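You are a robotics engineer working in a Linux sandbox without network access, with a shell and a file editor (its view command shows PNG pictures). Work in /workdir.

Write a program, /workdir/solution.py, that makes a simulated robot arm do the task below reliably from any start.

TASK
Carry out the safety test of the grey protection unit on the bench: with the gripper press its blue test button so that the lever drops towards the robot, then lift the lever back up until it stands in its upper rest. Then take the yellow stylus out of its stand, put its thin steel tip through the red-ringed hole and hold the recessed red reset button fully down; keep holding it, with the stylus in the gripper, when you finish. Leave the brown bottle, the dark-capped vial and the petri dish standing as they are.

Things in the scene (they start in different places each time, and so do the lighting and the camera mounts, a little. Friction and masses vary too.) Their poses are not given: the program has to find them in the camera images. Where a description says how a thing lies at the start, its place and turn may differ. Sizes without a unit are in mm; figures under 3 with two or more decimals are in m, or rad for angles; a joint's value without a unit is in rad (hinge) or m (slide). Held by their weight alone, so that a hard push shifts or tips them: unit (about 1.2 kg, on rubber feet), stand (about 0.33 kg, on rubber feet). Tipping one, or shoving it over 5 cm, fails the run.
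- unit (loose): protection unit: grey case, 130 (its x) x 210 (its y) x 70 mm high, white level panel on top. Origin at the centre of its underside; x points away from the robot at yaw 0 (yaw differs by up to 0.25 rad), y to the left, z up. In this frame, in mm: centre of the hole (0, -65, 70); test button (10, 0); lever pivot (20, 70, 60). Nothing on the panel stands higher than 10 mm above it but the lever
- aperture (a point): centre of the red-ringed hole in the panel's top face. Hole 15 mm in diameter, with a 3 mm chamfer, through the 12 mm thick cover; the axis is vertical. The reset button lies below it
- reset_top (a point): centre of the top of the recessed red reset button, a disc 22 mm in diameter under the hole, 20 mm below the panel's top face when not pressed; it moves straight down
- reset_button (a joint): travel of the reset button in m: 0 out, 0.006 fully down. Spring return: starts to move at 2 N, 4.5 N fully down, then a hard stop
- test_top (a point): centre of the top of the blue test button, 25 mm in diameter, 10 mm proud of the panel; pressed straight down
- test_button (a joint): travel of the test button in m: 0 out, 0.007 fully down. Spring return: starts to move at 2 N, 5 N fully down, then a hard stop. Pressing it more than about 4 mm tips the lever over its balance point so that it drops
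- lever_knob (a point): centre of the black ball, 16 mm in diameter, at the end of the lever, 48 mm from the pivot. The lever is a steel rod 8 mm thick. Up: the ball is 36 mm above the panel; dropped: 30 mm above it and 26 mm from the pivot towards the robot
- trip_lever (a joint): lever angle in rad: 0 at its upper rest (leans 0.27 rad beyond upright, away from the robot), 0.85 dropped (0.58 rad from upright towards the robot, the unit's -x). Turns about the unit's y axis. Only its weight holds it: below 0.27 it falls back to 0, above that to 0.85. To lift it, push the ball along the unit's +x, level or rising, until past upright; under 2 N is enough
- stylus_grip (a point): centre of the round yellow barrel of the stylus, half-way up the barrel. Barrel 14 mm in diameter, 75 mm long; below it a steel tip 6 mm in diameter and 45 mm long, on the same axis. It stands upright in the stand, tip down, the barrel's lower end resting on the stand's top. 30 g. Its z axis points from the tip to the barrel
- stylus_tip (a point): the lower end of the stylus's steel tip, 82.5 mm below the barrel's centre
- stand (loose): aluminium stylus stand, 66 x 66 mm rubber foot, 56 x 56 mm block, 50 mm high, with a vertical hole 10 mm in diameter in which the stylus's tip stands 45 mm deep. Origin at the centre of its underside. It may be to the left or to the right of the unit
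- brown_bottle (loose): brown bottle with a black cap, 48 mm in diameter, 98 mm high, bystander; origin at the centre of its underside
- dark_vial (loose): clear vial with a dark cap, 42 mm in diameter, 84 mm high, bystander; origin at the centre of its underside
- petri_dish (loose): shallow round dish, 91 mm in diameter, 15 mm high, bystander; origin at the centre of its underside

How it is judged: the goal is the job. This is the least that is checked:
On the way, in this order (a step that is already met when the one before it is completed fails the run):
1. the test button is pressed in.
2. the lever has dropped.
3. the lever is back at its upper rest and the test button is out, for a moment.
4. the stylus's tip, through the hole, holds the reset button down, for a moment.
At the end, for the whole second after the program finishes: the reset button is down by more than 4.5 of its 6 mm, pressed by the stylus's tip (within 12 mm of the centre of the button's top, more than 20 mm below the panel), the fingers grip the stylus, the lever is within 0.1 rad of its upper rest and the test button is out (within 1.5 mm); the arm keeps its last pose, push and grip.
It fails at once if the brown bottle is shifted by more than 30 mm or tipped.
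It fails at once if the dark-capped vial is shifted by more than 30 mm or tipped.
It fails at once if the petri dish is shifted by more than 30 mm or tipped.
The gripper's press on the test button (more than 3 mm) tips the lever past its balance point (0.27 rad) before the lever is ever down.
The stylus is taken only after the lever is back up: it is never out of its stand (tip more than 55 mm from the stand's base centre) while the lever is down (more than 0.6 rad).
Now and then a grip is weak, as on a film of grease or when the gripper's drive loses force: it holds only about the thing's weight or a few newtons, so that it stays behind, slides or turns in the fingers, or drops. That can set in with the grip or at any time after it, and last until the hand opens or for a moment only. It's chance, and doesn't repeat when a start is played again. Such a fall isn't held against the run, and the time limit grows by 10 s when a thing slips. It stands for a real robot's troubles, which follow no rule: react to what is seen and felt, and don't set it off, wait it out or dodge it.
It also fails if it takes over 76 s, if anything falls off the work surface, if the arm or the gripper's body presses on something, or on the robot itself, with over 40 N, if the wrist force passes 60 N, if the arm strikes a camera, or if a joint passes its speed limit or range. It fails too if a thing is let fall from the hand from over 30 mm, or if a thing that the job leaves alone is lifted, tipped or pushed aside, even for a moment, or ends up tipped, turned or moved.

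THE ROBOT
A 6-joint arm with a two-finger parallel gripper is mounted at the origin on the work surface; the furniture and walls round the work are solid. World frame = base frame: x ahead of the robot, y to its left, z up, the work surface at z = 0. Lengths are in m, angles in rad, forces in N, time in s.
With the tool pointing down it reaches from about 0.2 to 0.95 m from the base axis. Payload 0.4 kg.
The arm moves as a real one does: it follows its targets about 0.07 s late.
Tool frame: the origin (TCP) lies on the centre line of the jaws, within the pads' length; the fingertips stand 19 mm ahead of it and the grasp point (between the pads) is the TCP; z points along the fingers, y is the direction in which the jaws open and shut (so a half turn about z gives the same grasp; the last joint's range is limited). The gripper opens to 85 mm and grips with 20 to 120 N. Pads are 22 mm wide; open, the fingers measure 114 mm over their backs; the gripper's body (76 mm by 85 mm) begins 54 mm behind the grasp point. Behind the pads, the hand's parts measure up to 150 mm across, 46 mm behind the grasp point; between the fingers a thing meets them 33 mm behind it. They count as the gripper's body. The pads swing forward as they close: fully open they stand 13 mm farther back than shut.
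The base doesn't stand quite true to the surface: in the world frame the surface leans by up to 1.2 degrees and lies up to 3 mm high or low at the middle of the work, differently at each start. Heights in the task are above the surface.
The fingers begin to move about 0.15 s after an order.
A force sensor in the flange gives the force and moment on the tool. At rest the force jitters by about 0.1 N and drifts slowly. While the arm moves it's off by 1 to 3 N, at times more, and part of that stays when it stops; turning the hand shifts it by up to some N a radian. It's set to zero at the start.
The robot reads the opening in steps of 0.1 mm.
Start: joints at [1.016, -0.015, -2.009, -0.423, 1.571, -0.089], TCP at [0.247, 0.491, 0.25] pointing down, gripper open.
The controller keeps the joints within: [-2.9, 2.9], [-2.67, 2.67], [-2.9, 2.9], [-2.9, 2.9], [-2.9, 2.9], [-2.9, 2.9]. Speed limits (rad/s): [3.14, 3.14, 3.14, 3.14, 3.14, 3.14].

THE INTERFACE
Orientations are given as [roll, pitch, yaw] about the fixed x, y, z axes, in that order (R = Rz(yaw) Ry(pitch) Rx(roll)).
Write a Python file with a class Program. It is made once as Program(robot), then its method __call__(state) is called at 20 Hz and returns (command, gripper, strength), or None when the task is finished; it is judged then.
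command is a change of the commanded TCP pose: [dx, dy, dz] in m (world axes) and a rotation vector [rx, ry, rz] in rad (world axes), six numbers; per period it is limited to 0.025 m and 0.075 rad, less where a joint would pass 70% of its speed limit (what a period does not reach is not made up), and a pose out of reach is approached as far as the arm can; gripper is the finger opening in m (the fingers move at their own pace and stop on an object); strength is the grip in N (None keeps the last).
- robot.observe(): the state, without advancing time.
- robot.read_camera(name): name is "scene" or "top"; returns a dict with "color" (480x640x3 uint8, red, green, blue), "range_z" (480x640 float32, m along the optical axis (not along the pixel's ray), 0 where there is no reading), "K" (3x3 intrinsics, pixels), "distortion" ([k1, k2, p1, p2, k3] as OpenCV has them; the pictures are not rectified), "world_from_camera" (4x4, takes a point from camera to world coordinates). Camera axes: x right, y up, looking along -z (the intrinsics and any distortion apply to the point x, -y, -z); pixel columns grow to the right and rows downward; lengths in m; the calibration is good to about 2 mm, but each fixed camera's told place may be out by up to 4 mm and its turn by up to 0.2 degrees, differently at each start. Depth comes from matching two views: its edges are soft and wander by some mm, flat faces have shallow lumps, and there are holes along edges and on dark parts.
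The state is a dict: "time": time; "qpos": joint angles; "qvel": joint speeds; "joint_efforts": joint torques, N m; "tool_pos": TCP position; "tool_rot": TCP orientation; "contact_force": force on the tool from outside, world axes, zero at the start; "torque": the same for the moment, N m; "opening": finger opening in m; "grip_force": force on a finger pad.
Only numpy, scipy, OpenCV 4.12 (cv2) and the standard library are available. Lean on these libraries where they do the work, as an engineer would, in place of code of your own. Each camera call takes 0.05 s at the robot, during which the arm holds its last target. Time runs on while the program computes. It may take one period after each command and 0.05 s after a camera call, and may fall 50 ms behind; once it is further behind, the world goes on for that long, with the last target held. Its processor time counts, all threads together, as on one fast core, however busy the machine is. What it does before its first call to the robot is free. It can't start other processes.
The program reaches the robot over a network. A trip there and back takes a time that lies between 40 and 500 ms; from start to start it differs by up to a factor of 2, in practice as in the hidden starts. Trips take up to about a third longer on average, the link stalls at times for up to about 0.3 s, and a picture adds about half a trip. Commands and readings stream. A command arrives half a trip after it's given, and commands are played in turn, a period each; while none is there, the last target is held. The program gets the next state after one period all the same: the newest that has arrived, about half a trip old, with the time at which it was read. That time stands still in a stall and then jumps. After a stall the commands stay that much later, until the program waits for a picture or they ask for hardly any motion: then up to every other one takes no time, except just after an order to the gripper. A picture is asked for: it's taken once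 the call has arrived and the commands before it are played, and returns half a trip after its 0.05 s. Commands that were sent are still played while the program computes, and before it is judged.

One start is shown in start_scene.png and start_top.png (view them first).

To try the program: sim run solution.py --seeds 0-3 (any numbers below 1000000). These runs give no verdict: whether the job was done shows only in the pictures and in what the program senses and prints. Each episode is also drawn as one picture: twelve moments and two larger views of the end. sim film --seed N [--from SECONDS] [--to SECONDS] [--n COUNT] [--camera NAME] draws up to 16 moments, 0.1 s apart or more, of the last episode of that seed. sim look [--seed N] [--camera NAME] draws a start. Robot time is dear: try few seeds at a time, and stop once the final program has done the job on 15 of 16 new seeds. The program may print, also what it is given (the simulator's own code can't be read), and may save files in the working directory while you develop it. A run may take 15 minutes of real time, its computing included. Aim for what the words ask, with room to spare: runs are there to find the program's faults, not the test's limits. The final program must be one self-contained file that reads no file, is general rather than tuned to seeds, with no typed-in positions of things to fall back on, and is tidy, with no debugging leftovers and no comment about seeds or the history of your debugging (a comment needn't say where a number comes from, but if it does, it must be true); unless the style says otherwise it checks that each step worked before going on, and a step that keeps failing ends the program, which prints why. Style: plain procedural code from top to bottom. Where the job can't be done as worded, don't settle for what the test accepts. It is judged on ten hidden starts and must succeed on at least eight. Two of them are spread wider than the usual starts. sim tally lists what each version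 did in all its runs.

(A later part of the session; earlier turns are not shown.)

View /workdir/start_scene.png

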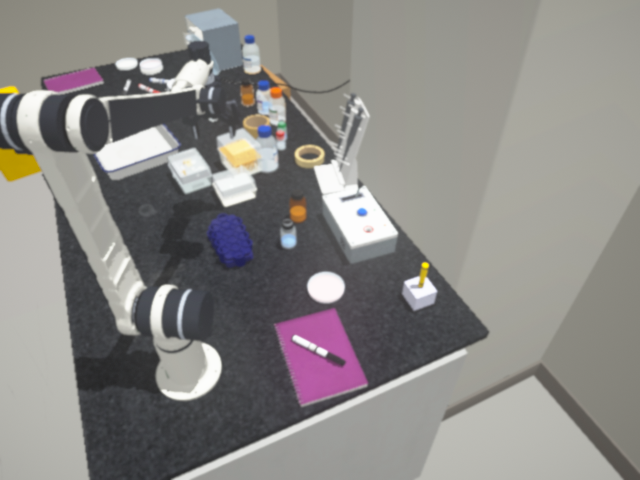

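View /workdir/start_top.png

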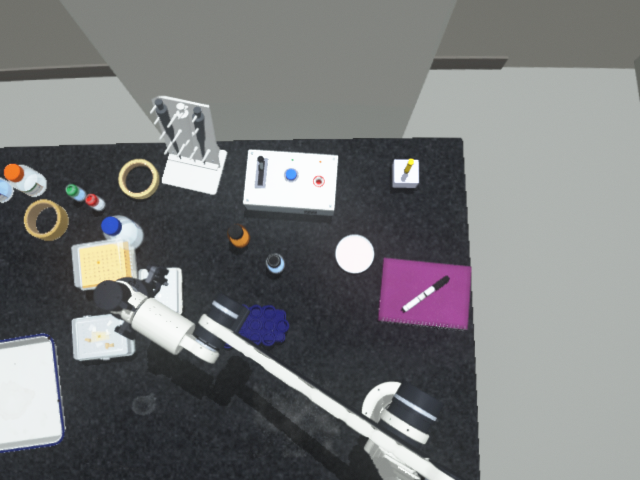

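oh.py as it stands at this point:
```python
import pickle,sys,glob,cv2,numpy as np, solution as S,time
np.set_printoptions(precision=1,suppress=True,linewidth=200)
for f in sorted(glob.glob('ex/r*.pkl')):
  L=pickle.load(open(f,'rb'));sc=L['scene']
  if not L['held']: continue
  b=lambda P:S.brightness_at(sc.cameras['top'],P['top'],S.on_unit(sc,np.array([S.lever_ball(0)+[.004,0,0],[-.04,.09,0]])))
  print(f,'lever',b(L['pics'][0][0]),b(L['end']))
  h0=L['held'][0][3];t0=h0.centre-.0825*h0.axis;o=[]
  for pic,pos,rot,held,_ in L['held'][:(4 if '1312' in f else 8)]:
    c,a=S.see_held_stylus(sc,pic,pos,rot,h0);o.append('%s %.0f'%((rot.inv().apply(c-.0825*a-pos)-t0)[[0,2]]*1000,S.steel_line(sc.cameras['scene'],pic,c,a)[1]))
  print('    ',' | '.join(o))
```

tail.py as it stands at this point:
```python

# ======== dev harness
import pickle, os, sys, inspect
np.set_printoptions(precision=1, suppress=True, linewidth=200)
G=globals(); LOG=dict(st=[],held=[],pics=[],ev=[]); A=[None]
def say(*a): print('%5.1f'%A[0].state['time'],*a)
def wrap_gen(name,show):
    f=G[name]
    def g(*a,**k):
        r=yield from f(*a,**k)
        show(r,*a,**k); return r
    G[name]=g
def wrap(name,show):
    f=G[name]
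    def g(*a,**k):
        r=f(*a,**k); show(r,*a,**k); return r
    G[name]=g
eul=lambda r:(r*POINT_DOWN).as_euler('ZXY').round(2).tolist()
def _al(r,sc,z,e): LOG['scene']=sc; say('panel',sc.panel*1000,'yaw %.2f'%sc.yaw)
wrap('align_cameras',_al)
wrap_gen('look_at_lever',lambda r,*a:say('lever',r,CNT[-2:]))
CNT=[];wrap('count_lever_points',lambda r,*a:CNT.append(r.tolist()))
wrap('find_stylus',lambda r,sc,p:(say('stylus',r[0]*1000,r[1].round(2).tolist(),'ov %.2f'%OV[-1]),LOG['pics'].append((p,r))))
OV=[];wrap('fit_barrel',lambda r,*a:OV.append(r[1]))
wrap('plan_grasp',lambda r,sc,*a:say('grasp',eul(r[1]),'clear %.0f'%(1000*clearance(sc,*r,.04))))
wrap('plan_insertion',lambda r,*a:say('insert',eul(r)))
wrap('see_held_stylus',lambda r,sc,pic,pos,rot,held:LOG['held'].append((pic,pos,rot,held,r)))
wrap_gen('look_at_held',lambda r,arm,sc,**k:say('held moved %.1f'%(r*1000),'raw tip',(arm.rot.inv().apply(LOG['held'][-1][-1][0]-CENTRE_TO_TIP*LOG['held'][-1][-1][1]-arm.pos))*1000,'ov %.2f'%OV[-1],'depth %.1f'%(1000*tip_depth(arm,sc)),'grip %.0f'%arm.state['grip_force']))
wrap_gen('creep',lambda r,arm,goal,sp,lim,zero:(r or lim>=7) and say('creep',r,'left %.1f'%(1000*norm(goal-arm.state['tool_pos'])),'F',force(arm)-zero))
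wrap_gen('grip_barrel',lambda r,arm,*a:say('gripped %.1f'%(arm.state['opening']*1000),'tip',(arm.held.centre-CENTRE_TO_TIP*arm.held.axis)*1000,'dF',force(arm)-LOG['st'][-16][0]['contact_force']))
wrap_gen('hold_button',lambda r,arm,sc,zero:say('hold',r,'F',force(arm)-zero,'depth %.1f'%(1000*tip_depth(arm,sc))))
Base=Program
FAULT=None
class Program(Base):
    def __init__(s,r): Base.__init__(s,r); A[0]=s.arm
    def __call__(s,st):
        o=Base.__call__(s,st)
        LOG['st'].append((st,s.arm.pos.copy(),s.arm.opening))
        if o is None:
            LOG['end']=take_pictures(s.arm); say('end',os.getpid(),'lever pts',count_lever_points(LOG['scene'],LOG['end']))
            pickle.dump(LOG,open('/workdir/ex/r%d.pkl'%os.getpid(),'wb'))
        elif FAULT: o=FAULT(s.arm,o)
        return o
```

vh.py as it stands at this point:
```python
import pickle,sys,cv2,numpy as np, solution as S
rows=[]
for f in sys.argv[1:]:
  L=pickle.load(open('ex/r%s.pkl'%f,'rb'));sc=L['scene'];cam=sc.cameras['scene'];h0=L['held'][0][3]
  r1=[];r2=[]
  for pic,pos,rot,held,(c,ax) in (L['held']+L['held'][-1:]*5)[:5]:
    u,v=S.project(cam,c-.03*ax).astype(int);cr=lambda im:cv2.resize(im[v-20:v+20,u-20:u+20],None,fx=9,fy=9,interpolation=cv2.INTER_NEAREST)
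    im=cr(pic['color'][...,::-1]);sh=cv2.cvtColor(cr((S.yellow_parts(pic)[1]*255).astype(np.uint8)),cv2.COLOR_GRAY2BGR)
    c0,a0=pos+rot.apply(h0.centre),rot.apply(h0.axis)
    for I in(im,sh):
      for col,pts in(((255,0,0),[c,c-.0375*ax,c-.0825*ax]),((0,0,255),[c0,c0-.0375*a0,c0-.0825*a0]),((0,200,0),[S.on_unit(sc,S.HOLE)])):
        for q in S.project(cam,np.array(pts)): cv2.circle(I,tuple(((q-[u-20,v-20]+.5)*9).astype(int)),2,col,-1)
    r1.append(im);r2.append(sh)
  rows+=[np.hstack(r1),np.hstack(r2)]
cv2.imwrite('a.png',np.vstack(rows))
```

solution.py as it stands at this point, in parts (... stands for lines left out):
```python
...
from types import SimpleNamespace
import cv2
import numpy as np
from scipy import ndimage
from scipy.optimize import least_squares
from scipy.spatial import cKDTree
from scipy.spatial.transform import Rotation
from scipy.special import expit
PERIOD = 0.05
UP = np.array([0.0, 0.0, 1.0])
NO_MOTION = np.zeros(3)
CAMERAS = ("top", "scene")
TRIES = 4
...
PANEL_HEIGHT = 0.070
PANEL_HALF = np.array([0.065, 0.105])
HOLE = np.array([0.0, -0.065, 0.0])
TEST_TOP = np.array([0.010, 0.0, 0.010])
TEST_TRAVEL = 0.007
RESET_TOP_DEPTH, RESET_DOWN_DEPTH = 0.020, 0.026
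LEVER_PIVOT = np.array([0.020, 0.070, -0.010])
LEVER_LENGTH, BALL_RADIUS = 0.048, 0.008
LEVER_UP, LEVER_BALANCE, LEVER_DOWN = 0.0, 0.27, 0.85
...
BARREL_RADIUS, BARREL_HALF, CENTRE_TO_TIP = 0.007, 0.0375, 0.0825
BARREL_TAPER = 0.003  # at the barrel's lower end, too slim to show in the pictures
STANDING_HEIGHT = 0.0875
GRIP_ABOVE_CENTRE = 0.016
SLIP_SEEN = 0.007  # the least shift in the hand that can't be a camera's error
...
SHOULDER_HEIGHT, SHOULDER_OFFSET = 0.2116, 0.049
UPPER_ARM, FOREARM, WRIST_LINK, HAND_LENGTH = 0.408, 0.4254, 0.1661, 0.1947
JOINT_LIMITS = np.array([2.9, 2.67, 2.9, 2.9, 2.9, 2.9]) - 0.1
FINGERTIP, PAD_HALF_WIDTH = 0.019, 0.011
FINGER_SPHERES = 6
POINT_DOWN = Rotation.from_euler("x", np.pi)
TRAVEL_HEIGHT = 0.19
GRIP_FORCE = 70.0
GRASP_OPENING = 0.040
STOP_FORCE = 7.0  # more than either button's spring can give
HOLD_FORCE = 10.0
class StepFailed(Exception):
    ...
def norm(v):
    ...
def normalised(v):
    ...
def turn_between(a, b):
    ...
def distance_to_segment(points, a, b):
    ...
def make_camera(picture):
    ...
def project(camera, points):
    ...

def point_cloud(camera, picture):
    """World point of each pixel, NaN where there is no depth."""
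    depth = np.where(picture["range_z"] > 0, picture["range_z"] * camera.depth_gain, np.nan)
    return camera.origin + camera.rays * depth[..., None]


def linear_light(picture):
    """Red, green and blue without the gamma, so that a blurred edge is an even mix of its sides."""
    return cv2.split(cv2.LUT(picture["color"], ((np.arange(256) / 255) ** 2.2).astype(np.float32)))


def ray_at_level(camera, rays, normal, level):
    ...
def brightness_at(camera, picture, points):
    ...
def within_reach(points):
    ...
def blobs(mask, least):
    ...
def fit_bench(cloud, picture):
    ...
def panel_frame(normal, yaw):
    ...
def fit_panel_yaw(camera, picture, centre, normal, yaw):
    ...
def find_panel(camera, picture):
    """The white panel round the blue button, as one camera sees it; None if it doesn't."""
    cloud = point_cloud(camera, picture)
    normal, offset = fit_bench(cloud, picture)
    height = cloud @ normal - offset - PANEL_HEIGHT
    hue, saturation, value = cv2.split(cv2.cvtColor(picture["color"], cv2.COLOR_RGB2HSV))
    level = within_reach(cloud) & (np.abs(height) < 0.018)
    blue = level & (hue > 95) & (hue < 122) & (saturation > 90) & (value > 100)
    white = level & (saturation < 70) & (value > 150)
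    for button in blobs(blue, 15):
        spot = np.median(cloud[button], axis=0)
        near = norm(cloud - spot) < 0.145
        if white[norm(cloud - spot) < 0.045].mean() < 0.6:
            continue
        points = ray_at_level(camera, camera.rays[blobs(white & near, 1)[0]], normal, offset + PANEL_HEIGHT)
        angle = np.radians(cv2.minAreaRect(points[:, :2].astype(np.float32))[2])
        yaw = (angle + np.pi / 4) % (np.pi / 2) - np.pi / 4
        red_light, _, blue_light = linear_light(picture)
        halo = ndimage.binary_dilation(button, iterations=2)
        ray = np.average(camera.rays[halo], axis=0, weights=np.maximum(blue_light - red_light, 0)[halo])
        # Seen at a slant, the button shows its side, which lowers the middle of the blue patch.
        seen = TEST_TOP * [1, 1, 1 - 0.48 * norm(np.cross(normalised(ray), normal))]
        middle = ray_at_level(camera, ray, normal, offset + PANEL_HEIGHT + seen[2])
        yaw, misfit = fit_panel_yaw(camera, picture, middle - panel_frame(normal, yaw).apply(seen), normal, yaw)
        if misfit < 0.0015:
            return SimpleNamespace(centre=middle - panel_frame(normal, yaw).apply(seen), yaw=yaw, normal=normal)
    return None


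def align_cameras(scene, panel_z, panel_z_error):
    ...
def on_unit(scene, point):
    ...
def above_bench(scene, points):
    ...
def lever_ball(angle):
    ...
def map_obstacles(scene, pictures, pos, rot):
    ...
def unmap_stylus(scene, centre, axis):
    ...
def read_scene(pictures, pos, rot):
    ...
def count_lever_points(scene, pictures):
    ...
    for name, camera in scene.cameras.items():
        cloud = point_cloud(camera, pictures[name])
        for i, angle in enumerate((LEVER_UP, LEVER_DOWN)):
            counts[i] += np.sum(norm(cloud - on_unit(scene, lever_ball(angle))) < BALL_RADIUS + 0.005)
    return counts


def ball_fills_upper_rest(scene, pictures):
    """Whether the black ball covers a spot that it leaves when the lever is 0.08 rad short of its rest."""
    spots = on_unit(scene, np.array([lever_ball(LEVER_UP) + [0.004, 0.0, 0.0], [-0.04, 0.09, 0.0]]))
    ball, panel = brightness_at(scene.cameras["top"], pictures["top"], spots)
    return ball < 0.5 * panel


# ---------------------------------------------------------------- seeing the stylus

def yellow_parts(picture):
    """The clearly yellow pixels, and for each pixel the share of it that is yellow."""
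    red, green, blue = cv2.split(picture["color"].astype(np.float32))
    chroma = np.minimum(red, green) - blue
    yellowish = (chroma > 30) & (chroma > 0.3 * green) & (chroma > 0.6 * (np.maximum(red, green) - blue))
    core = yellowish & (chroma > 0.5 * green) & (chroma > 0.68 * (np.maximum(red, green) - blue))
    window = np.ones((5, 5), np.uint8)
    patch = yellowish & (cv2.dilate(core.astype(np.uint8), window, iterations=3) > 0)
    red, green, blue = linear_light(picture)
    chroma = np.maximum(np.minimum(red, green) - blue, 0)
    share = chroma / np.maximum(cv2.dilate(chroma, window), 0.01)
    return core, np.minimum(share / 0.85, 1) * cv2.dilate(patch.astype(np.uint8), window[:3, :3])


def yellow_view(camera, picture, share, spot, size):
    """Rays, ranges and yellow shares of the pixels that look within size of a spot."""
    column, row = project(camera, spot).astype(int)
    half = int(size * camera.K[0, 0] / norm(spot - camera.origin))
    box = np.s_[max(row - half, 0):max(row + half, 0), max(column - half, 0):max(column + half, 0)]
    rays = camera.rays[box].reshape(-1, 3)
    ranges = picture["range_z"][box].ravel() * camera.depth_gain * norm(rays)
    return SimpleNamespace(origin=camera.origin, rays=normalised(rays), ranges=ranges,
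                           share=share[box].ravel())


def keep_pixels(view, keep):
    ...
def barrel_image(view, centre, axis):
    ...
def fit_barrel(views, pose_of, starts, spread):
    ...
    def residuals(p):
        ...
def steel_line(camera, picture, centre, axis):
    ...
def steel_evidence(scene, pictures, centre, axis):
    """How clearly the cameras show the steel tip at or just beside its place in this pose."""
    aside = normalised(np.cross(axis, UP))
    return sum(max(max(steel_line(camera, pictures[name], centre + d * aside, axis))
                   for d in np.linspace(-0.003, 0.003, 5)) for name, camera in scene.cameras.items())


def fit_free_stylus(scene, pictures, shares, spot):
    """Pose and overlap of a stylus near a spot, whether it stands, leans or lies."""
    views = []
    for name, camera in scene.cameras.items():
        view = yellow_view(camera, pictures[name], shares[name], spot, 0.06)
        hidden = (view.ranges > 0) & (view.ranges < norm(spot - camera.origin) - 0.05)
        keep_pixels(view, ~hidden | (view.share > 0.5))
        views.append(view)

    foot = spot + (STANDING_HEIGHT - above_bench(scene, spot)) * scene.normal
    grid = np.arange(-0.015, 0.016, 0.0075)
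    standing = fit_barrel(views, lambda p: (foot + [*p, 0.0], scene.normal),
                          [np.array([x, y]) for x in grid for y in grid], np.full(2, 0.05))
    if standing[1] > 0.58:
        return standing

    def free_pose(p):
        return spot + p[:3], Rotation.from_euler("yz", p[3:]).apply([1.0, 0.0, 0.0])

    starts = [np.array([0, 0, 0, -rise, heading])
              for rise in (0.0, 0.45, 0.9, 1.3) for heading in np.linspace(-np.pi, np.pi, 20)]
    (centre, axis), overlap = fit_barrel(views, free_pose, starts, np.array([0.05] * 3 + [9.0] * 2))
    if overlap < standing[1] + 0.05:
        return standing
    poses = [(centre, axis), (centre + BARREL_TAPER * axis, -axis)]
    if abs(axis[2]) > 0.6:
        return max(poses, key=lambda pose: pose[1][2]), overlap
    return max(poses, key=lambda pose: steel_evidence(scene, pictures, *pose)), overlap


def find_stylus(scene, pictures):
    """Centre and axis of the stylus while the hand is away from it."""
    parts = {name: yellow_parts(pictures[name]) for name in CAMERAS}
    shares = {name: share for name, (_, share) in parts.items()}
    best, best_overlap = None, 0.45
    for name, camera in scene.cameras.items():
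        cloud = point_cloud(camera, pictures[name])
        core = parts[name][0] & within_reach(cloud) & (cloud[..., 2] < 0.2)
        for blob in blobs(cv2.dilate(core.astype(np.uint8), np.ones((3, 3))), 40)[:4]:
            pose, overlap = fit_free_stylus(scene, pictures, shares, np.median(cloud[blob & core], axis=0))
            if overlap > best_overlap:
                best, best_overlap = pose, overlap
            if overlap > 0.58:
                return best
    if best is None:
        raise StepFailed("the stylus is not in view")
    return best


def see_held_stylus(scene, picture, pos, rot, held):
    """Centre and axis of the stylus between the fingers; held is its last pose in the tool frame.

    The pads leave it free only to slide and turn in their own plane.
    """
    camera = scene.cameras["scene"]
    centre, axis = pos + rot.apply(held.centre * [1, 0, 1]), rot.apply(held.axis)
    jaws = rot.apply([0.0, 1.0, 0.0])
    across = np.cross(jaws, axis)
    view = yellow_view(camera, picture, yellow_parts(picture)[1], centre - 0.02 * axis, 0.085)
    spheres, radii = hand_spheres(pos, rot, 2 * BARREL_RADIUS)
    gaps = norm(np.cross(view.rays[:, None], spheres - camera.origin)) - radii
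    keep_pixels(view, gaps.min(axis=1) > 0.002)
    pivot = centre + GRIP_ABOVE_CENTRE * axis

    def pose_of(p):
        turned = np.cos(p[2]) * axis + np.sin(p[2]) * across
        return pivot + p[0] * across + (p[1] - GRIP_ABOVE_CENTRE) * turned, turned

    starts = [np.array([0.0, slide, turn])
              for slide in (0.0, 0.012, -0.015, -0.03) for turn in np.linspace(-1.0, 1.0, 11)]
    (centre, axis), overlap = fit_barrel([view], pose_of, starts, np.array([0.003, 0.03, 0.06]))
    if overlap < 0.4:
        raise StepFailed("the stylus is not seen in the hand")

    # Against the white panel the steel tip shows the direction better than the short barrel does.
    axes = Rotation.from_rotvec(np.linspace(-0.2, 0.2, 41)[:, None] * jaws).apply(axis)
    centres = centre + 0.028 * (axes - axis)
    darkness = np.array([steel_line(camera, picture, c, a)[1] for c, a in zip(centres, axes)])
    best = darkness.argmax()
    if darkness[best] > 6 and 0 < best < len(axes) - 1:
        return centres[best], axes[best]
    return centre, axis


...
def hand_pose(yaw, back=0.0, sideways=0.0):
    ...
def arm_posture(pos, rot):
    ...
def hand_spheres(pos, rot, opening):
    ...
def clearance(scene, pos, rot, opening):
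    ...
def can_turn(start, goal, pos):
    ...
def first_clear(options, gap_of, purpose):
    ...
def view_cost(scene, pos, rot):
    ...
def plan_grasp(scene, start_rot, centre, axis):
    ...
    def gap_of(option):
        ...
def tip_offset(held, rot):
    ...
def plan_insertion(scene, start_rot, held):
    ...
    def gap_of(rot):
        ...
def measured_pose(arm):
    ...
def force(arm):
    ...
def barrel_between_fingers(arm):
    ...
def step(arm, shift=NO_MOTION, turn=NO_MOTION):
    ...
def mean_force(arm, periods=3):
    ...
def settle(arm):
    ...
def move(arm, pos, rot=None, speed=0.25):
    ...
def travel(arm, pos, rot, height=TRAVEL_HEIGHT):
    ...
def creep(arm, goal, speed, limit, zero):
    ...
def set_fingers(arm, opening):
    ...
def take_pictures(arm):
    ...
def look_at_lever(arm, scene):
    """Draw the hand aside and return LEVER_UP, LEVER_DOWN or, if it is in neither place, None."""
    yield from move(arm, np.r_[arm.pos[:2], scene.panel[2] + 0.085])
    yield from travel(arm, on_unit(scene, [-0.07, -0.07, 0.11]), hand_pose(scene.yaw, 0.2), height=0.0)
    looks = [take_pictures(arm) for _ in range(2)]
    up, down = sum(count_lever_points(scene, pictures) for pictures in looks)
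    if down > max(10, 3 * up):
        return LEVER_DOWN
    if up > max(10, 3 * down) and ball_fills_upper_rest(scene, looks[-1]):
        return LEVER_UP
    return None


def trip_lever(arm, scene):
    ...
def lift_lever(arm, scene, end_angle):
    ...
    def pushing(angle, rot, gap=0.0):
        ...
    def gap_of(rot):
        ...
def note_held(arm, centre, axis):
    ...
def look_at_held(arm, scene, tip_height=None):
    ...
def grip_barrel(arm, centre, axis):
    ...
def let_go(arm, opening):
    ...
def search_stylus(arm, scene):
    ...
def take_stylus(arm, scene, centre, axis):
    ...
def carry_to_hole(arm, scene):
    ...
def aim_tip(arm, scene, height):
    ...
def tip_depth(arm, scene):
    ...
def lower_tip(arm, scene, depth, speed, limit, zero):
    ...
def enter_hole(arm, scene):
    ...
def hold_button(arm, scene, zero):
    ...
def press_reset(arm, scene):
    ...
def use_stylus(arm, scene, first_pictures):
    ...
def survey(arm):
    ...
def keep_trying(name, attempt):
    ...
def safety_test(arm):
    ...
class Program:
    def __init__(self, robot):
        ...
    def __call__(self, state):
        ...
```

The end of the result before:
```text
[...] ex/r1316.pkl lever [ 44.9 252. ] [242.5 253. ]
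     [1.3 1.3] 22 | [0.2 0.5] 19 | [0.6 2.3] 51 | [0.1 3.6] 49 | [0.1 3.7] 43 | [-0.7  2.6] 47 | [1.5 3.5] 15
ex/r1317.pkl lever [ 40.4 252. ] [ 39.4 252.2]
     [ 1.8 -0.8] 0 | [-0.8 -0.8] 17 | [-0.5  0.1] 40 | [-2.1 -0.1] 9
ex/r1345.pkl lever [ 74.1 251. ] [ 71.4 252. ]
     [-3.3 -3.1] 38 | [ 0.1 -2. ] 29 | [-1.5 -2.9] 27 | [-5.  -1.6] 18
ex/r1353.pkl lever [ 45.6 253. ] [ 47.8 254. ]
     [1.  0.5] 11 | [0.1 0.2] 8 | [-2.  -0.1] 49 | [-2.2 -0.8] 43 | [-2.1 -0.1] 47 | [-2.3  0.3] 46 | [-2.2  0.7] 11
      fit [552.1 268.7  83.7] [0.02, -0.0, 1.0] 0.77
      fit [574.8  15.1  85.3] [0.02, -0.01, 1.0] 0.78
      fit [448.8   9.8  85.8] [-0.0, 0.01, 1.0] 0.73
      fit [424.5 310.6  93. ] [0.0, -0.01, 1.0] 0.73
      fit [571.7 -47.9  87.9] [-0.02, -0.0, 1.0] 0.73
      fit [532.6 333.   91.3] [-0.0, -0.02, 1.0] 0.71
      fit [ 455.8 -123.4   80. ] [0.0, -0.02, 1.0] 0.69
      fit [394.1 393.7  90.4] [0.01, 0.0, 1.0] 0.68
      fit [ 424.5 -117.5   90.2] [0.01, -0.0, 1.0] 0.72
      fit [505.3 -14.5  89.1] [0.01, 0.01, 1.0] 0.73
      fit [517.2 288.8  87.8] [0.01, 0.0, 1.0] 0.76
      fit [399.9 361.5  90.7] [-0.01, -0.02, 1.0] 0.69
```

```bash
cd /workdir; cat >> tail.py <<'E'
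def _b(r,sc,P): say('ball',r,brightness_at(sc.cameras['top'],P['top'],on_unit(sc,np.array([lever_ball(0)+[d,0,0] for d in(.002,.004,.006,.008,.010)]))))
wrap('ball_fills_upper_rest',_b)
E
sed -i "s/say('end',os.getpid(),/ball_fills_upper_rest(LOG['scene'],LOG['end']); say('end',os.getpid(),/" tail.py
cat solution.py tail.py > dev.py; sim run dev.py --seeds 2,4,12-17 | grep -v -e panel -e insert -e printed -e drawn
```

```text
seed 2: ran (34.46 s, 0.5 s of it while the program computed)
  peaks (forces smoothed over 0.04 s; joint_speed as a share of its limit): {'wrist_N': 11.31, 'joint_speed': 0.38}
      6.8 creep True left 7.4 F [-3.4 -1.1  7.9]
      8.8 lever 0.85 [[1, 38], [0, 33]]
     16.1 ball True [ 46.7  44.5  75.4 177.8 234.4]
     16.1 lever 0.0 [[39, 0], [42, 0]]
     16.1 stylus [532.8 333.4  90.5] [-0.0, -0.02, 1.0] ov 0.71
     16.1 grasp [-0.52, 0.02, 0.0] clear 37
     21.9 gripped 11.2 tip [ 0.2  0.  98.9] dF [-1.6 -1.5  2.1]
     22.6 held moved 3.4 raw tip [-0.2 -0.  95.5] ov 0.72 depth 40.5 grip 68
     25.9 held moved 2.2 raw tip [ 0.1  0.  98.4] ov 0.79 depth -72.2 grip 68
     26.9 held moved 3.4 raw tip [-0.6 -0.  95.7] ov 0.69 depth -9.8 grip 68
     31.7 creep True left 7.8 F [-0.6  0.4  7.8]
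     32.3 hold True F [-1.9  0.6  9.4] depth 26.3
     32.5 held moved 3.6 raw tip [-1.7 -0.  95.9] ov 0.60 depth 26.3 grip 69
    done: the stylus holds the reset button down
     32.9 ball True [ 47.6  42.8  67.6 162.6 230.6]
     32.9 end 1557 lever pts [45  1]
seed 4: ran (33.85 s, 0.51 s of it while the program computed)
  peaks (forces smoothed over 0.04 s; joint_speed as a share of its limit): {'wrist_N': 10.99, 'joint_speed': 0.27}
      6.8 creep True left 8.5 F [-3.7 -0.8  8.1]
      8.7 lever 0.85 [[0, 42], [0, 48]]
     16.0 ball True [ 41.2  47.7  84.2 181.6 242.2]
     16.0 lever 0.0 [[42, 0], [44, 0]]
     16.0 stylus [394.  393.6  90.9] [0.01, 0.0, 1.0] ov 0.68
     16.0 grasp [-0.26, -0.01, 0.01] clear 78
     21.6 gripped 11.2 tip [ 0.1  0.  98.8] dF [-1.3 -0.6  2. ]
     22.3 held moved 1.6 raw tip [  1.   -0.  100.1] ov 0.82 depth 40.2 grip 68
     25.4 held moved 1.5 raw tip [-0.3 -0.  99.3] ov 0.65 depth -36.6 grip 68
     26.2 held moved 2.7 raw tip [ -1.    0.  101.4] ov 0.64 depth -10.1 grip 68
     30.6 creep True left 7.6 F [-0.7  0.2  7.5]
     31.7 hold True F [-1.9  0.   8.6] depth 26.5
     32.0 held moved 3.1 raw tip [ -1.    0.  101.7] ov 0.72 depth 26.5 grip 69
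    done: the stylus holds the reset button down
     32.2 ball True [ 40.7  47.4  85.9 182.6 242.3]
     32.2 end 1559 lever pts [39  0]
seed 12: ran (40.01 s, 0.8 s of it while the program computed)
  peaks (forces smoothed over 0.04 s; joint_speed as a share of its limit): {'wrist_N': 8.65, 'joint_speed': 0.28}
      6.6 creep True left 11.4 F [-1.6 -0.8  7.6]
      8.5 lever 0.85 [[0, 33], [0, 35]]
     15.9 ball True [ 41.1  37.1  75.  159.8 243. ]
     15.9 lever 0.0 [[42, 0], [55, 0]]
     15.9 stylus [443.1 330.1  88.1] [-0.01, 0.01, 1.0] ov 0.73
     15.9 grasp [-0.26, -0.01, -0.02] clear 132
     21.3 gripped 12.9 tip [-0.1  0.  98.7] dF [-0.  -0.4 -0.6]
     22.0 held moved 24.8 raw tip [ -0.5   0.  123.5] ov 0.84 depth 65.0 grip 3
    pressing reset, try 1: the stylus slid in the fingers as it was lifted
     27.7 stylus [448.2 329.6  88.2] [-0.01, 0.01, 1.0] ov 0.68
     27.7 grasp [-0.26, -0.01, -0.02] clear 80
     33.3 gripped 11.2 tip [-0.6  0.  98.8] dF [-0.1 -0.5  1. ]
     34.0 held moved 5.9 raw tip [-6.5 -0.  99. ] ov 0.85 depth 40.2 grip 68
    pressing reset, try 2: the stylus is not seen in the hand
    pressing reset, try 3: the stylus is not seen in the hand
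    pressing reset, try 4: the stylus is not seen in the hand
    stopped: pressing reset failed 4 times
     38.3 ball True [ 41.1  38.2  75.2 158.8 242.4]
     38.3 end 1562 lever pts [46  0]
seed 13: ran (33.82 s, 0.5 s of it while the program computed)
  peaks (forces smoothed over 0.04 s; joint_speed as a share of its limit): {'wrist_N': 11.22, 'joint_speed': 0.37}
      7.2 creep True left 6.8 F [-1.2 -0.7  7.9]
      9.2 lever 0.85 [[0, 32], [0, 38]]
     16.7 ball True [ 85.5  78.6 107.8 184.5 252.3]
     16.7 lever 0.0 [[49, 0], [51, 2]]
     16.7 stylus [479.4 292.4  87.7] [0.01, -0.01, 1.0] ov 0.74
     16.7 grasp [-0.52, -0.0, 0.01] clear 80
     22.2 gripped 11.2 tip [ 0.   0.  98.8] dF [0.1 0.3 1.3]
     22.9 held moved 1.6 raw tip [-1.3  0.  97.9] ov 0.78 depth 40.2 grip 68
     25.8 held moved 1.2 raw tip [-0.3  0.  99. ] ov 0.73 depth -40.9 grip 68
     26.6 held moved 0.7 raw tip [-0.4  0.  99.5] ov 0.77 depth -9.6 grip 68
     31.0 creep True left 6.9 F [-0.8 -0.3  7.2]
     31.7 hold True F [-1.5 -0.3  8.3] depth 27.2
     32.0 held moved 2.3 raw tip [-2.7 -0.  99. ] ov 0.75 depth 27.2 grip 69
    done: the stylus holds the reset button down
     32.2 ball True [ 81.6  76.1 106.4 184.  252.3]
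     32.2 end 1563 lever pts [46  0]
seed 14: ran (40.34 s, 0.54 s of it while the program computed)
  peaks (forces smoothed over 0.04 s; joint_speed as a share of its limit): {'wrist_N': 10.15, 'joint_speed': 0.24}
      6.2 creep True left 8.4 F [-2.9 -1.1  7.8]
      8.1 lever 0.85 [[0, 40], [0, 41]]
     15.8 ball True [ 49.   38.8  73.6 172.2 245.5]
     15.8 lever 0.0 [[31, 1], [24, 0]]
     15.8 stylus [462.6 -34.7  89.7] [-0.01, 0.01, 1.0] ov 0.73
     15.8 grasp [-0.52, -0.0, -0.01] clear 76
     21.0 gripped 11.2 tip [-0.1  0.  98.5] dF [-0.5 -0.   1.5]
     21.7 held moved 5.4 raw tip [ 3.4 -0.  94.4] ov 0.81 depth 40.2 grip 68
     24.3 held moved 4.7 raw tip [-0.1 -0.  96.1] ov 0.71 depth -31.5 grip 68
     25.0 held moved 4.2 raw tip [-0.1  0.  94.5] ov 0.68 depth -10.3 grip 68
     29.7 creep True left 6.8 F [-0.2 -0.1  7.7]
     30.3 hold True F [-1.4 -0.3  8.9] depth 27.3
    pressing reset, try 1: the stylus is not seen in the hand
     32.0 held moved 3.6 raw tip [-0.3 -0.  95.6] ov 0.76 depth -29.7 grip 68
     32.7 held moved 4.0 raw tip [ 0.5  0.  94.8] ov 0.70 depth -11.0 grip 68
     37.4 creep True left 6.8 F [-0.8 -0.2  7.3]
     38.1 hold True F [-1.5 -0.3  8.7] depth 27.4
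     38.4 held moved 4.1 raw tip [ 0.6  0.  94.8] ov 0.76 depth 27.4 grip 69
    done: the stylus holds the reset button down
     38.6 ball True [ 50.   38.1  73.4 172.7 245.6]
     38.6 end 1597 lever pts [30  0]
seed 15: ran (31.87 s, 0.51 s of it while the program computed)
  peaks (forces smoothed over 0.04 s; joint_speed as a share of its limit): {'wrist_N': 9.53, 'joint_speed': 0.23}
      6.2 creep True left 9.1 F [-2.5 -1.8  7.3]
      8.1 lever 0.85 [[0, 31], [0, 34]]
     15.4 ball True [ 95.7  79.9  98.4 194.5 243.3]
     15.4 lever 0.0 [[40, 0], [43, 0]]
     15.4 stylus [581.9 -13.8  82.2] [-0.0, -0.02, 1.0] ov 0.71
     15.4 grasp [-0.79, 0.01, 0.01] clear 29
     20.7 gripped 11.2 tip [-0.1  0.  98.9] dF [ 0.3 -0.1  0.9]
     21.4 held moved 5.3 raw tip [-5.3  0.  97.6] ov 0.78 depth 40.3 grip 68
     23.8 held moved 5.3 raw tip [-0.7 -0.  96.2] ov 0.71 depth -29.4 grip 68
     24.5 held moved 3.1 raw tip [-0.8  0.  96.3] ov 0.76 depth -10.2 grip 68
     29.2 creep True left 6.3 F [-2.  -0.5  7.2]
     29.8 hold True F [-2.8 -0.7  8.5] depth 27.8
     30.1 held moved 6.4 raw tip [-6.7  0.  96.8] ov 0.78 depth 27.9 grip 69
    done: the stylus holds the reset button down
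     30.3 ball True [ 91.2  76.   93.3 189.3 240.4]
     30.3 end 1600 lever pts [38  0]
seed 16: ran (32.95 s, 0.49 s of it while the program computed)
  peaks (forces smoothed over 0.04 s; joint_speed as a share of its limit): {'wrist_N': 9.72, 'joint_speed': 0.32}
      6.9 creep True left 7.8 F [-2.3 -0.4  7.2]
      8.7 lever 0.85 [[0, 32], [0, 22]]
     15.8 ball True [ 45.3  43.9  87.1 170.9 251.6]
     15.8 lever 0.0 [[30, 0], [30, 0]]
     15.8 stylus [448.3 293.5  89.7] [0.0, 0.01, 1.0] ov 0.73
     15.8 grasp [-0.26, -0.01, 0.0] clear 81
     21.1 gripped 11.2 tip [ 0.1  0.  98.7] dF [-0.5 -0.8  1.8]
     21.8 held moved 1.9 raw tip [ -0.3   0.  100.5] ov 0.84 depth 40.2 grip 68
     24.7 held moved 1.4 raw tip [-0.7 -0.  99.6] ov 0.69 depth -34.8 grip 68
     25.4 held moved 1.8 raw tip [ -1.2   0.  100.4] ov 0.69 depth -10.1 grip 68
     30.0 creep True left 7.2 F [-0.9 -0.3  7. ]
     30.9 hold True F [-2.  -0.1  8.4] depth 27.0
     31.1 held moved 4.1 raw tip [ -4.7  -0.  100.6] ov 0.75 depth 26.9 grip 69
    done: the stylus holds the reset button down
     31.4 ball True [ 43.7  43.3  87.4 171.8 252.3]
     31.4 end 1613 lever pts [44  0]
seed 17: ran (53.1 s, 0.77 s of it while the program computed)
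  peaks (forces smoothed over 0.04 s; joint_speed as a share of its limit): {'wrist_N': 11.53, 'joint_speed': 0.53}
      6.7 creep True left 8.8 F [-3.2 -0.9  8. ]
      8.8 lever 0.85 [[0, 30], [0, 27]]
     16.2 ball True [ 67.2  73.1 108.1 194.5 246.8]
     16.2 lever 0.0 [[52, 0], [51, 0]]
     16.2 stylus [ 510.5 -128.1   84.4] [-0.0, -0.02, 1.0] ov 0.73
     16.2 grasp [-0.79, 0.01, 0.01] clear 78
     21.6 gripped 11.2 tip [-0.1 -0.  98.6] dF [-0.6  0.4  1.5]
     22.3 held moved 3.5 raw tip [-3.6 -0.  98.8] ov 0.72 depth 40.2 grip 68
     24.8 held moved 4.3 raw tip [  0.2  -0.  100.6] ov 0.78 depth -33.5 grip 68
     25.5 held moved 1.4 raw tip [-0.3  0.  99.4] ov 0.79 depth -10.1 grip 68
     30.9 creep False left 0.2 F [ 0.  -0.   3.5]
     31.1 held moved 9.3 raw tip [-0.6  0.  89.3] ov 0.81 depth 24.7 grip 68
    pressing reset, try 1: the stylus gave way under the push
     35.4 stylus [496.1  87.4 115.8] [-0.43, 0.47, 0.77] ov 0.82
     35.4 grasp [2.31, 0.0, 0.44] clear 72
     41.3 gripped 11.2 tip [-24.    0.   95.1] dF [-0.7  0.1 -0.3]
     42.0 held moved 5.4 raw tip [-19.9  -0.   98.5] ov 0.78 depth -2.7 grip 68
     44.6 held moved 7.1 raw tip [-23.   -0.  100.9] ov 0.81 depth -38.5 grip 68
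     45.3 held moved 7.1 raw tip [-21.8  -0.  100.9] ov 0.78 depth -9.9 grip 68
     45.9 held moved 6.5 raw tip [-21.6   0.  100.5] ov 0.78 depth -9.9 grip 68
     50.0 creep True left 11.9 F [-1.5 -0.4  7.1]
     50.9 hold True F [-2.5 -0.6  8.5] depth 22.3
     51.2 held moved 8.3 raw tip [-24.7  -0.  101.3] ov 0.79 depth 29.6 grip 69
    done: the stylus holds the reset button down
     51.5 ball True [ 66.9  72.7 108.9 195.2 246.8]
     51.5 end 1621 lever pts [30  1]
8 run
```

```bash
cd /workdir; cat > d1.py <<'E'
import pickle,cv2,numpy as np, solution as S
from types import SimpleNamespace as N
from scipy.spatial.transform import Rotation as Rot
np.set_printoptions(precision=3,suppress=True)
L=pickle.load(open('ex/r1562.pkl','rb'));sc=L['scene'];st=L['st'][-1][0];pos=st['tool_pos'];rot=Rot.from_euler('xyz',st['tool_rot'])
print(st['opening'],st['grip_force'],pos)
for s,p,o in L['st'][-70::4]: print(s['time'],s['tool_pos'],s['opening'],s['grip_force'])
pic=L['end']['scene'];cam=sc.cameras['scene'];u,v=S.project(cam,pos-[0,0,.04]).astype(int)
cr=lambda im:cv2.resize(im[v-40:v+40,u-40:u+40],None,fx=7,fy=7,interpolation=cv2.INTER_NEAREST)
core,sh=S.yellow_parts(pic)
cv2.imwrite('a.png',np.hstack([cr(pic['color'][...,::-1]),cr(np.dstack([sh,sh,core]).astype(np.float32)*255).astype(np.uint8)]))
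print(pic['color'][v-6:v+6,u])
E
python3 d1.py
```

View /workdir/a.png

```text
0.01125 68.11605334281921 [0.54  0.025 0.208]
33.6417 [0.447 0.328 0.113] 0.01125 68.11325669288635
33.9917 [0.448 0.329 0.129] 0.01125 68.11436891555786
34.3083 [0.447 0.329 0.133] 0.01125 68.11613202095032
34.5083 [0.448 0.331 0.156] 0.01125 68.1139862537384
34.7083 [0.447 0.33  0.165] 0.01125 68.11685800552368
34.9083 [0.448 0.33  0.191] 0.01125 68.11568140983582
35.1083 [0.448 0.331 0.209] 0.01125 68.11363935470581
35.3083 [0.453 0.314 0.21 ] 0.01125 68.14266085624695
35.5083 [0.468 0.264 0.209] 0.01125 68.14453840255737
35.7083 [0.488 0.197 0.209] 0.01125 68.14592599868774
35.9083 [0.51  0.125 0.21 ] 0.01125 68.15021395683289
36.1 [0.525 0.067 0.208] 0.01125 68.15155148506165
36.3083 [0.536 0.029 0.208] 0.01125 68.13939929008484
36.625 [0.539 0.025 0.208] 0.01125 68.12051653862
37.05 [0.54  0.025 0.208] 0.01125 68.1183135509491
37.375 [0.54  0.025 0.208] 0.01125 68.11549544334412
37.8083 [0.54  0.025 0.208] 0.01125 68.11588525772095
38.1167 [0.54  0.025 0.208] 0.01125 68.11598181724548
[[107 109 110]
 [106 108 108]
 [114 113 109]
 [138 132 112]
 [165 150 102]
 [179 160  91]
 [179 159  88]
 [169 152  93]
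 [157 144 101]
 [158 148 109]
 [171 163 112]
 [175 178 131]]
```

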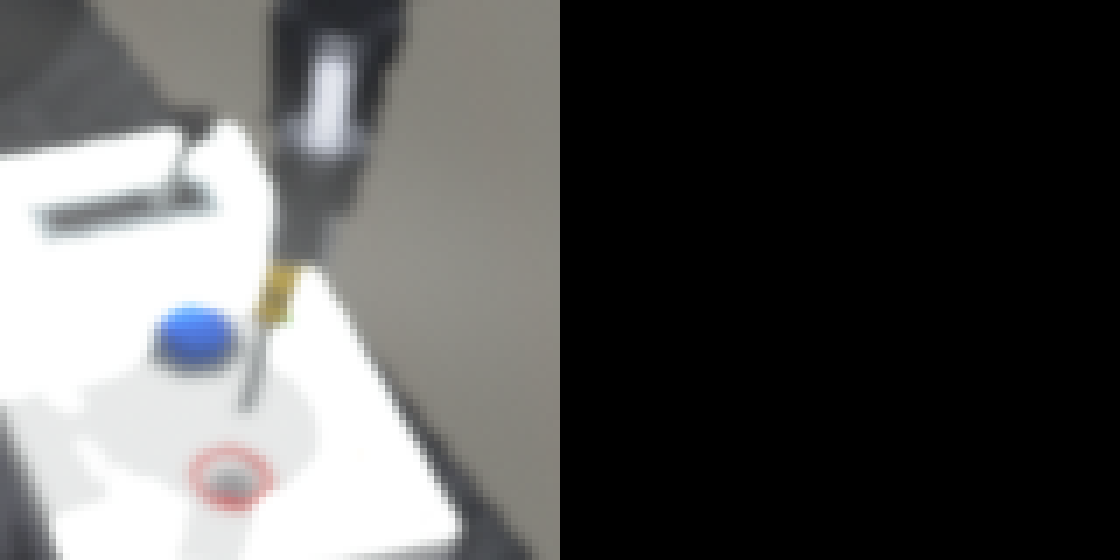

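```bash
cd /workdir; python3 - <<'E'
s=open('solution.py').read()
def R(a,b):
    global s
    assert s.count(a)==1,(a,s.count(a)); s=s.replace(a,b)
def B(a,b,new):
    global s
    i=s.index(a);j=s.index(b,i);s=s[:i]+new+s[j:]
R("def linear_light(picture):","def linear_light(color):")
R('cv2.LUT(picture["color"], ((','cv2.LUT(color, ((')
R("red_light, _, blue_light = linear_light(picture)",'red_light, _, blue_light = linear_light(picture["color"])')
B("def yellow_parts","def yellow_view",'''def yellow_saturation(color, purity):
    """Saturation of the yellow pixels, 0 elsewhere; purity sets the border with orange and green."""
    red, green, blue = cv2.split(color.astype(np.float32))
    chroma = np.minimum(red, green) - blue
    yellow = (chroma > 25) & (chroma > purity * (np.maximum(red, green) - blue))
    return yellow * chroma / np.maximum(green, 1)


def yellow_share(color):
    """How much of each pixel the yellowest thing in a cut-out fills, however pale glare has made it."""
    pure, any_yellow = yellow_saturation(color, 0.68), yellow_saturation(color, 0.6)
    window = np.ones((5, 5), np.uint8)
    core = (pure > max(0.7 * pure.max(), 0.22)).astype(np.uint8)
    patch = cv2.dilate(core, window, iterations=3) * (any_yellow > min(0.6 * pure.max(), 0.3))
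    red, green, blue = linear_light(color)
    chroma = np.maximum(np.minimum(red, green) - blue, 0)
    share = chroma / np.maximum(cv2.dilate(chroma, window), 0.01)
    return np.minimum(share / 0.85, 1) * cv2.dilate(patch, window[:3, :3])


''')
R("def yellow_view(camera, picture, share, spot, size):","def yellow_view(camera, picture, spot, size):")
R("share=share[box].ravel())",'share=yellow_share(picture["color"][box]).ravel())')
R("column, row = project(camera, spot).astype(int)","column, row = np.clip(project(camera, spot).astype(int), 0, [639, 479])")
R("def fit_free_stylus(scene, pictures, shares, spot):","def fit_free_stylus(scene, pictures, spot):")
R("pictures[name], shares[name], spot","pictures[name], spot")
R("picture, yellow_parts(picture)[1], centre - 0.02 * axis, 0.085)","picture, centre - 0.02 * axis, 0.07)")
B("    parts = {name: yellow_parts","            if overlap > best_overlap",'''    best, best_overlap = None, 0.45
    for name, camera in scene.cameras.items():
        cloud = point_cloud(camera, pictures[name])
        saturation = yellow_saturation(pictures[name]["color"], 0.68)
        core = (saturation > 0.35) & within_reach(cloud) & (cloud[..., 2] < 0.2)
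        patches = [blob & core for blob in blobs(cv2.dilate(core.astype(np.uint8), np.ones((3, 3))), 40)]
        for patch in sorted(patches, key=lambda patch: -saturation[patch].mean())[:4]:
            pose, overlap = fit_free_stylus(scene, pictures, np.median(cloud[patch], axis=0))
''')
open('solution.py','w').write(s)
E
sed -i 's/S.yellow_parts(pic)\[1\]/S.yellow_share(pic["color"])/' vh.py
cat >> oh.py <<'E'
from scipy.spatial.transform import Rotation as Rot
L=pickle.load(open('ex/r1562.pkl','rb'));st=L['st'][-1][0];pos=st['tool_pos'];rot=Rot.from_euler('xyz',st['tool_rot'])
c,a=S.see_held_stylus(L['scene'],L['end']['scene'],pos,rot,L['held'][-1][3]);print(rot.inv().apply(c-.0825*a-pos)*1000)
E
sed -i 's/(4 if .1312. in f else 8)/(1 if "1562" in f else 4)/' oh.py
python3 oh.py | grep -v lever; OMP_NUM_THREADS=1 python3 off.py | grep fit; python3 vh.py 1621 1597
```

```text
     [-1.3 -1.8] 0 | [-0.5 -0.3] 36 | [-0.7 -0.7] 24 | [ 0.4 -0.4] 8
     [-0.7 -3.6] 21 | [-1.2 -0.7] 21 | [-0.5 -2.7] 26 | [ 0.9 -1.7] 23
     [-0.4  1.9] 9 | [3.1 2.6] 23 | [-0.2  1.7] 11 | [-3.8  3.2] 3
     [ 0.5 -0.6] 47 | [-0.5 -1.5] 16 | [-0.4 -1.2] 46 | [0.5 0.4] 52
     [1.3 1.3] 22 | [0.2 0.5] 19 | [0.6 2.3] 51 | [0.1 3.6] 49
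     [ 1.8 -0.8] 0 | [-0.8 -0.8] 17 | [-0.5  0.1] 40 | [-2.1 -0.1] 9
     [-3.3 -3.1] 38 | [ 0.1 -2. ] 29 | [-1.5 -2.9] 27 | [-5.  -1.6] 18
     [1.  0.5] 11 | [0.1 0.2] 8 | [-2.  -0.1] 49 | [-2.2 -0.8] 43
     [-0.3 -3.4] 20 | [-0.2 -0.5] 24 | [-0.8 -3.3] 22 | [-2.4 -3. ] 23
     [0.9 1.3] 22 | [-0.2  0.6] 20 | [-1.2  2.6] 46 | [-1.   2.9] 13
     [-0.4 24.8] 0
     [-1.3 -0.9] 15 | [-0.2  0.2] 18 | [0.  0.7] 45 | [-3.   0.2] 24
     [ 3.5 -4.1] 7 | [ 0.2 -2.4] 27 | [ 0.2 -4. ] 24 | [-0.1 -2.9] 25
     [-5.1 -1.2] 21 | [-0.6 -2.7] 32 | [-0.3 -2.5] 38 | [-6.7 -2.1] 14
     [-0.4  1.8] 0 | [-0.8  0.9] 46 | [-0.8  1.7] 55 | [-4.6  1.9] 11
     [-3.5  0.3] 21 | [-0.  2.] 31 | [-0.2  0.8] 29 | [-0.6 -9.3] 6
[-6.7  0.  98.3]
      fit [552.1 268.7  83.7] [0.02, -0.0, 1.0] 0.77
      fit [574.8  15.1  85.3] [0.02, -0.01, 1.0] 0.78
      fit [448.8   9.8  85.8] [-0.0, 0.01, 1.0] 0.73
      fit [424.5 310.7  93. ] [0.0, -0.01, 1.0] 0.72
      fit [571.7 -47.9  88. ] [-0.02, -0.0, 1.0] 0.73
      fit [532.6 333.   91.3] [-0.0, -0.02, 1.0] 0.71
      fit [ 455.8 -123.4   80. ] [0.0, -0.02, 1.0] 0.69
      fit [394.2 393.9  90.4] [0.01, 0.0, 1.0] 0.68
      fit [ 423.9 -117.1   90.2] [0.01, -0.0, 1.0] 0.7
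      fit [505.3 -14.5  89.1] [0.01, 0.01, 1.0] 0.73
      fit [517.2 288.8  87.8] [0.01, 0.0, 1.0] 0.76
      fit [399.9 361.5  90.7] [-0.01, -0.02, 1.0] 0.69
```

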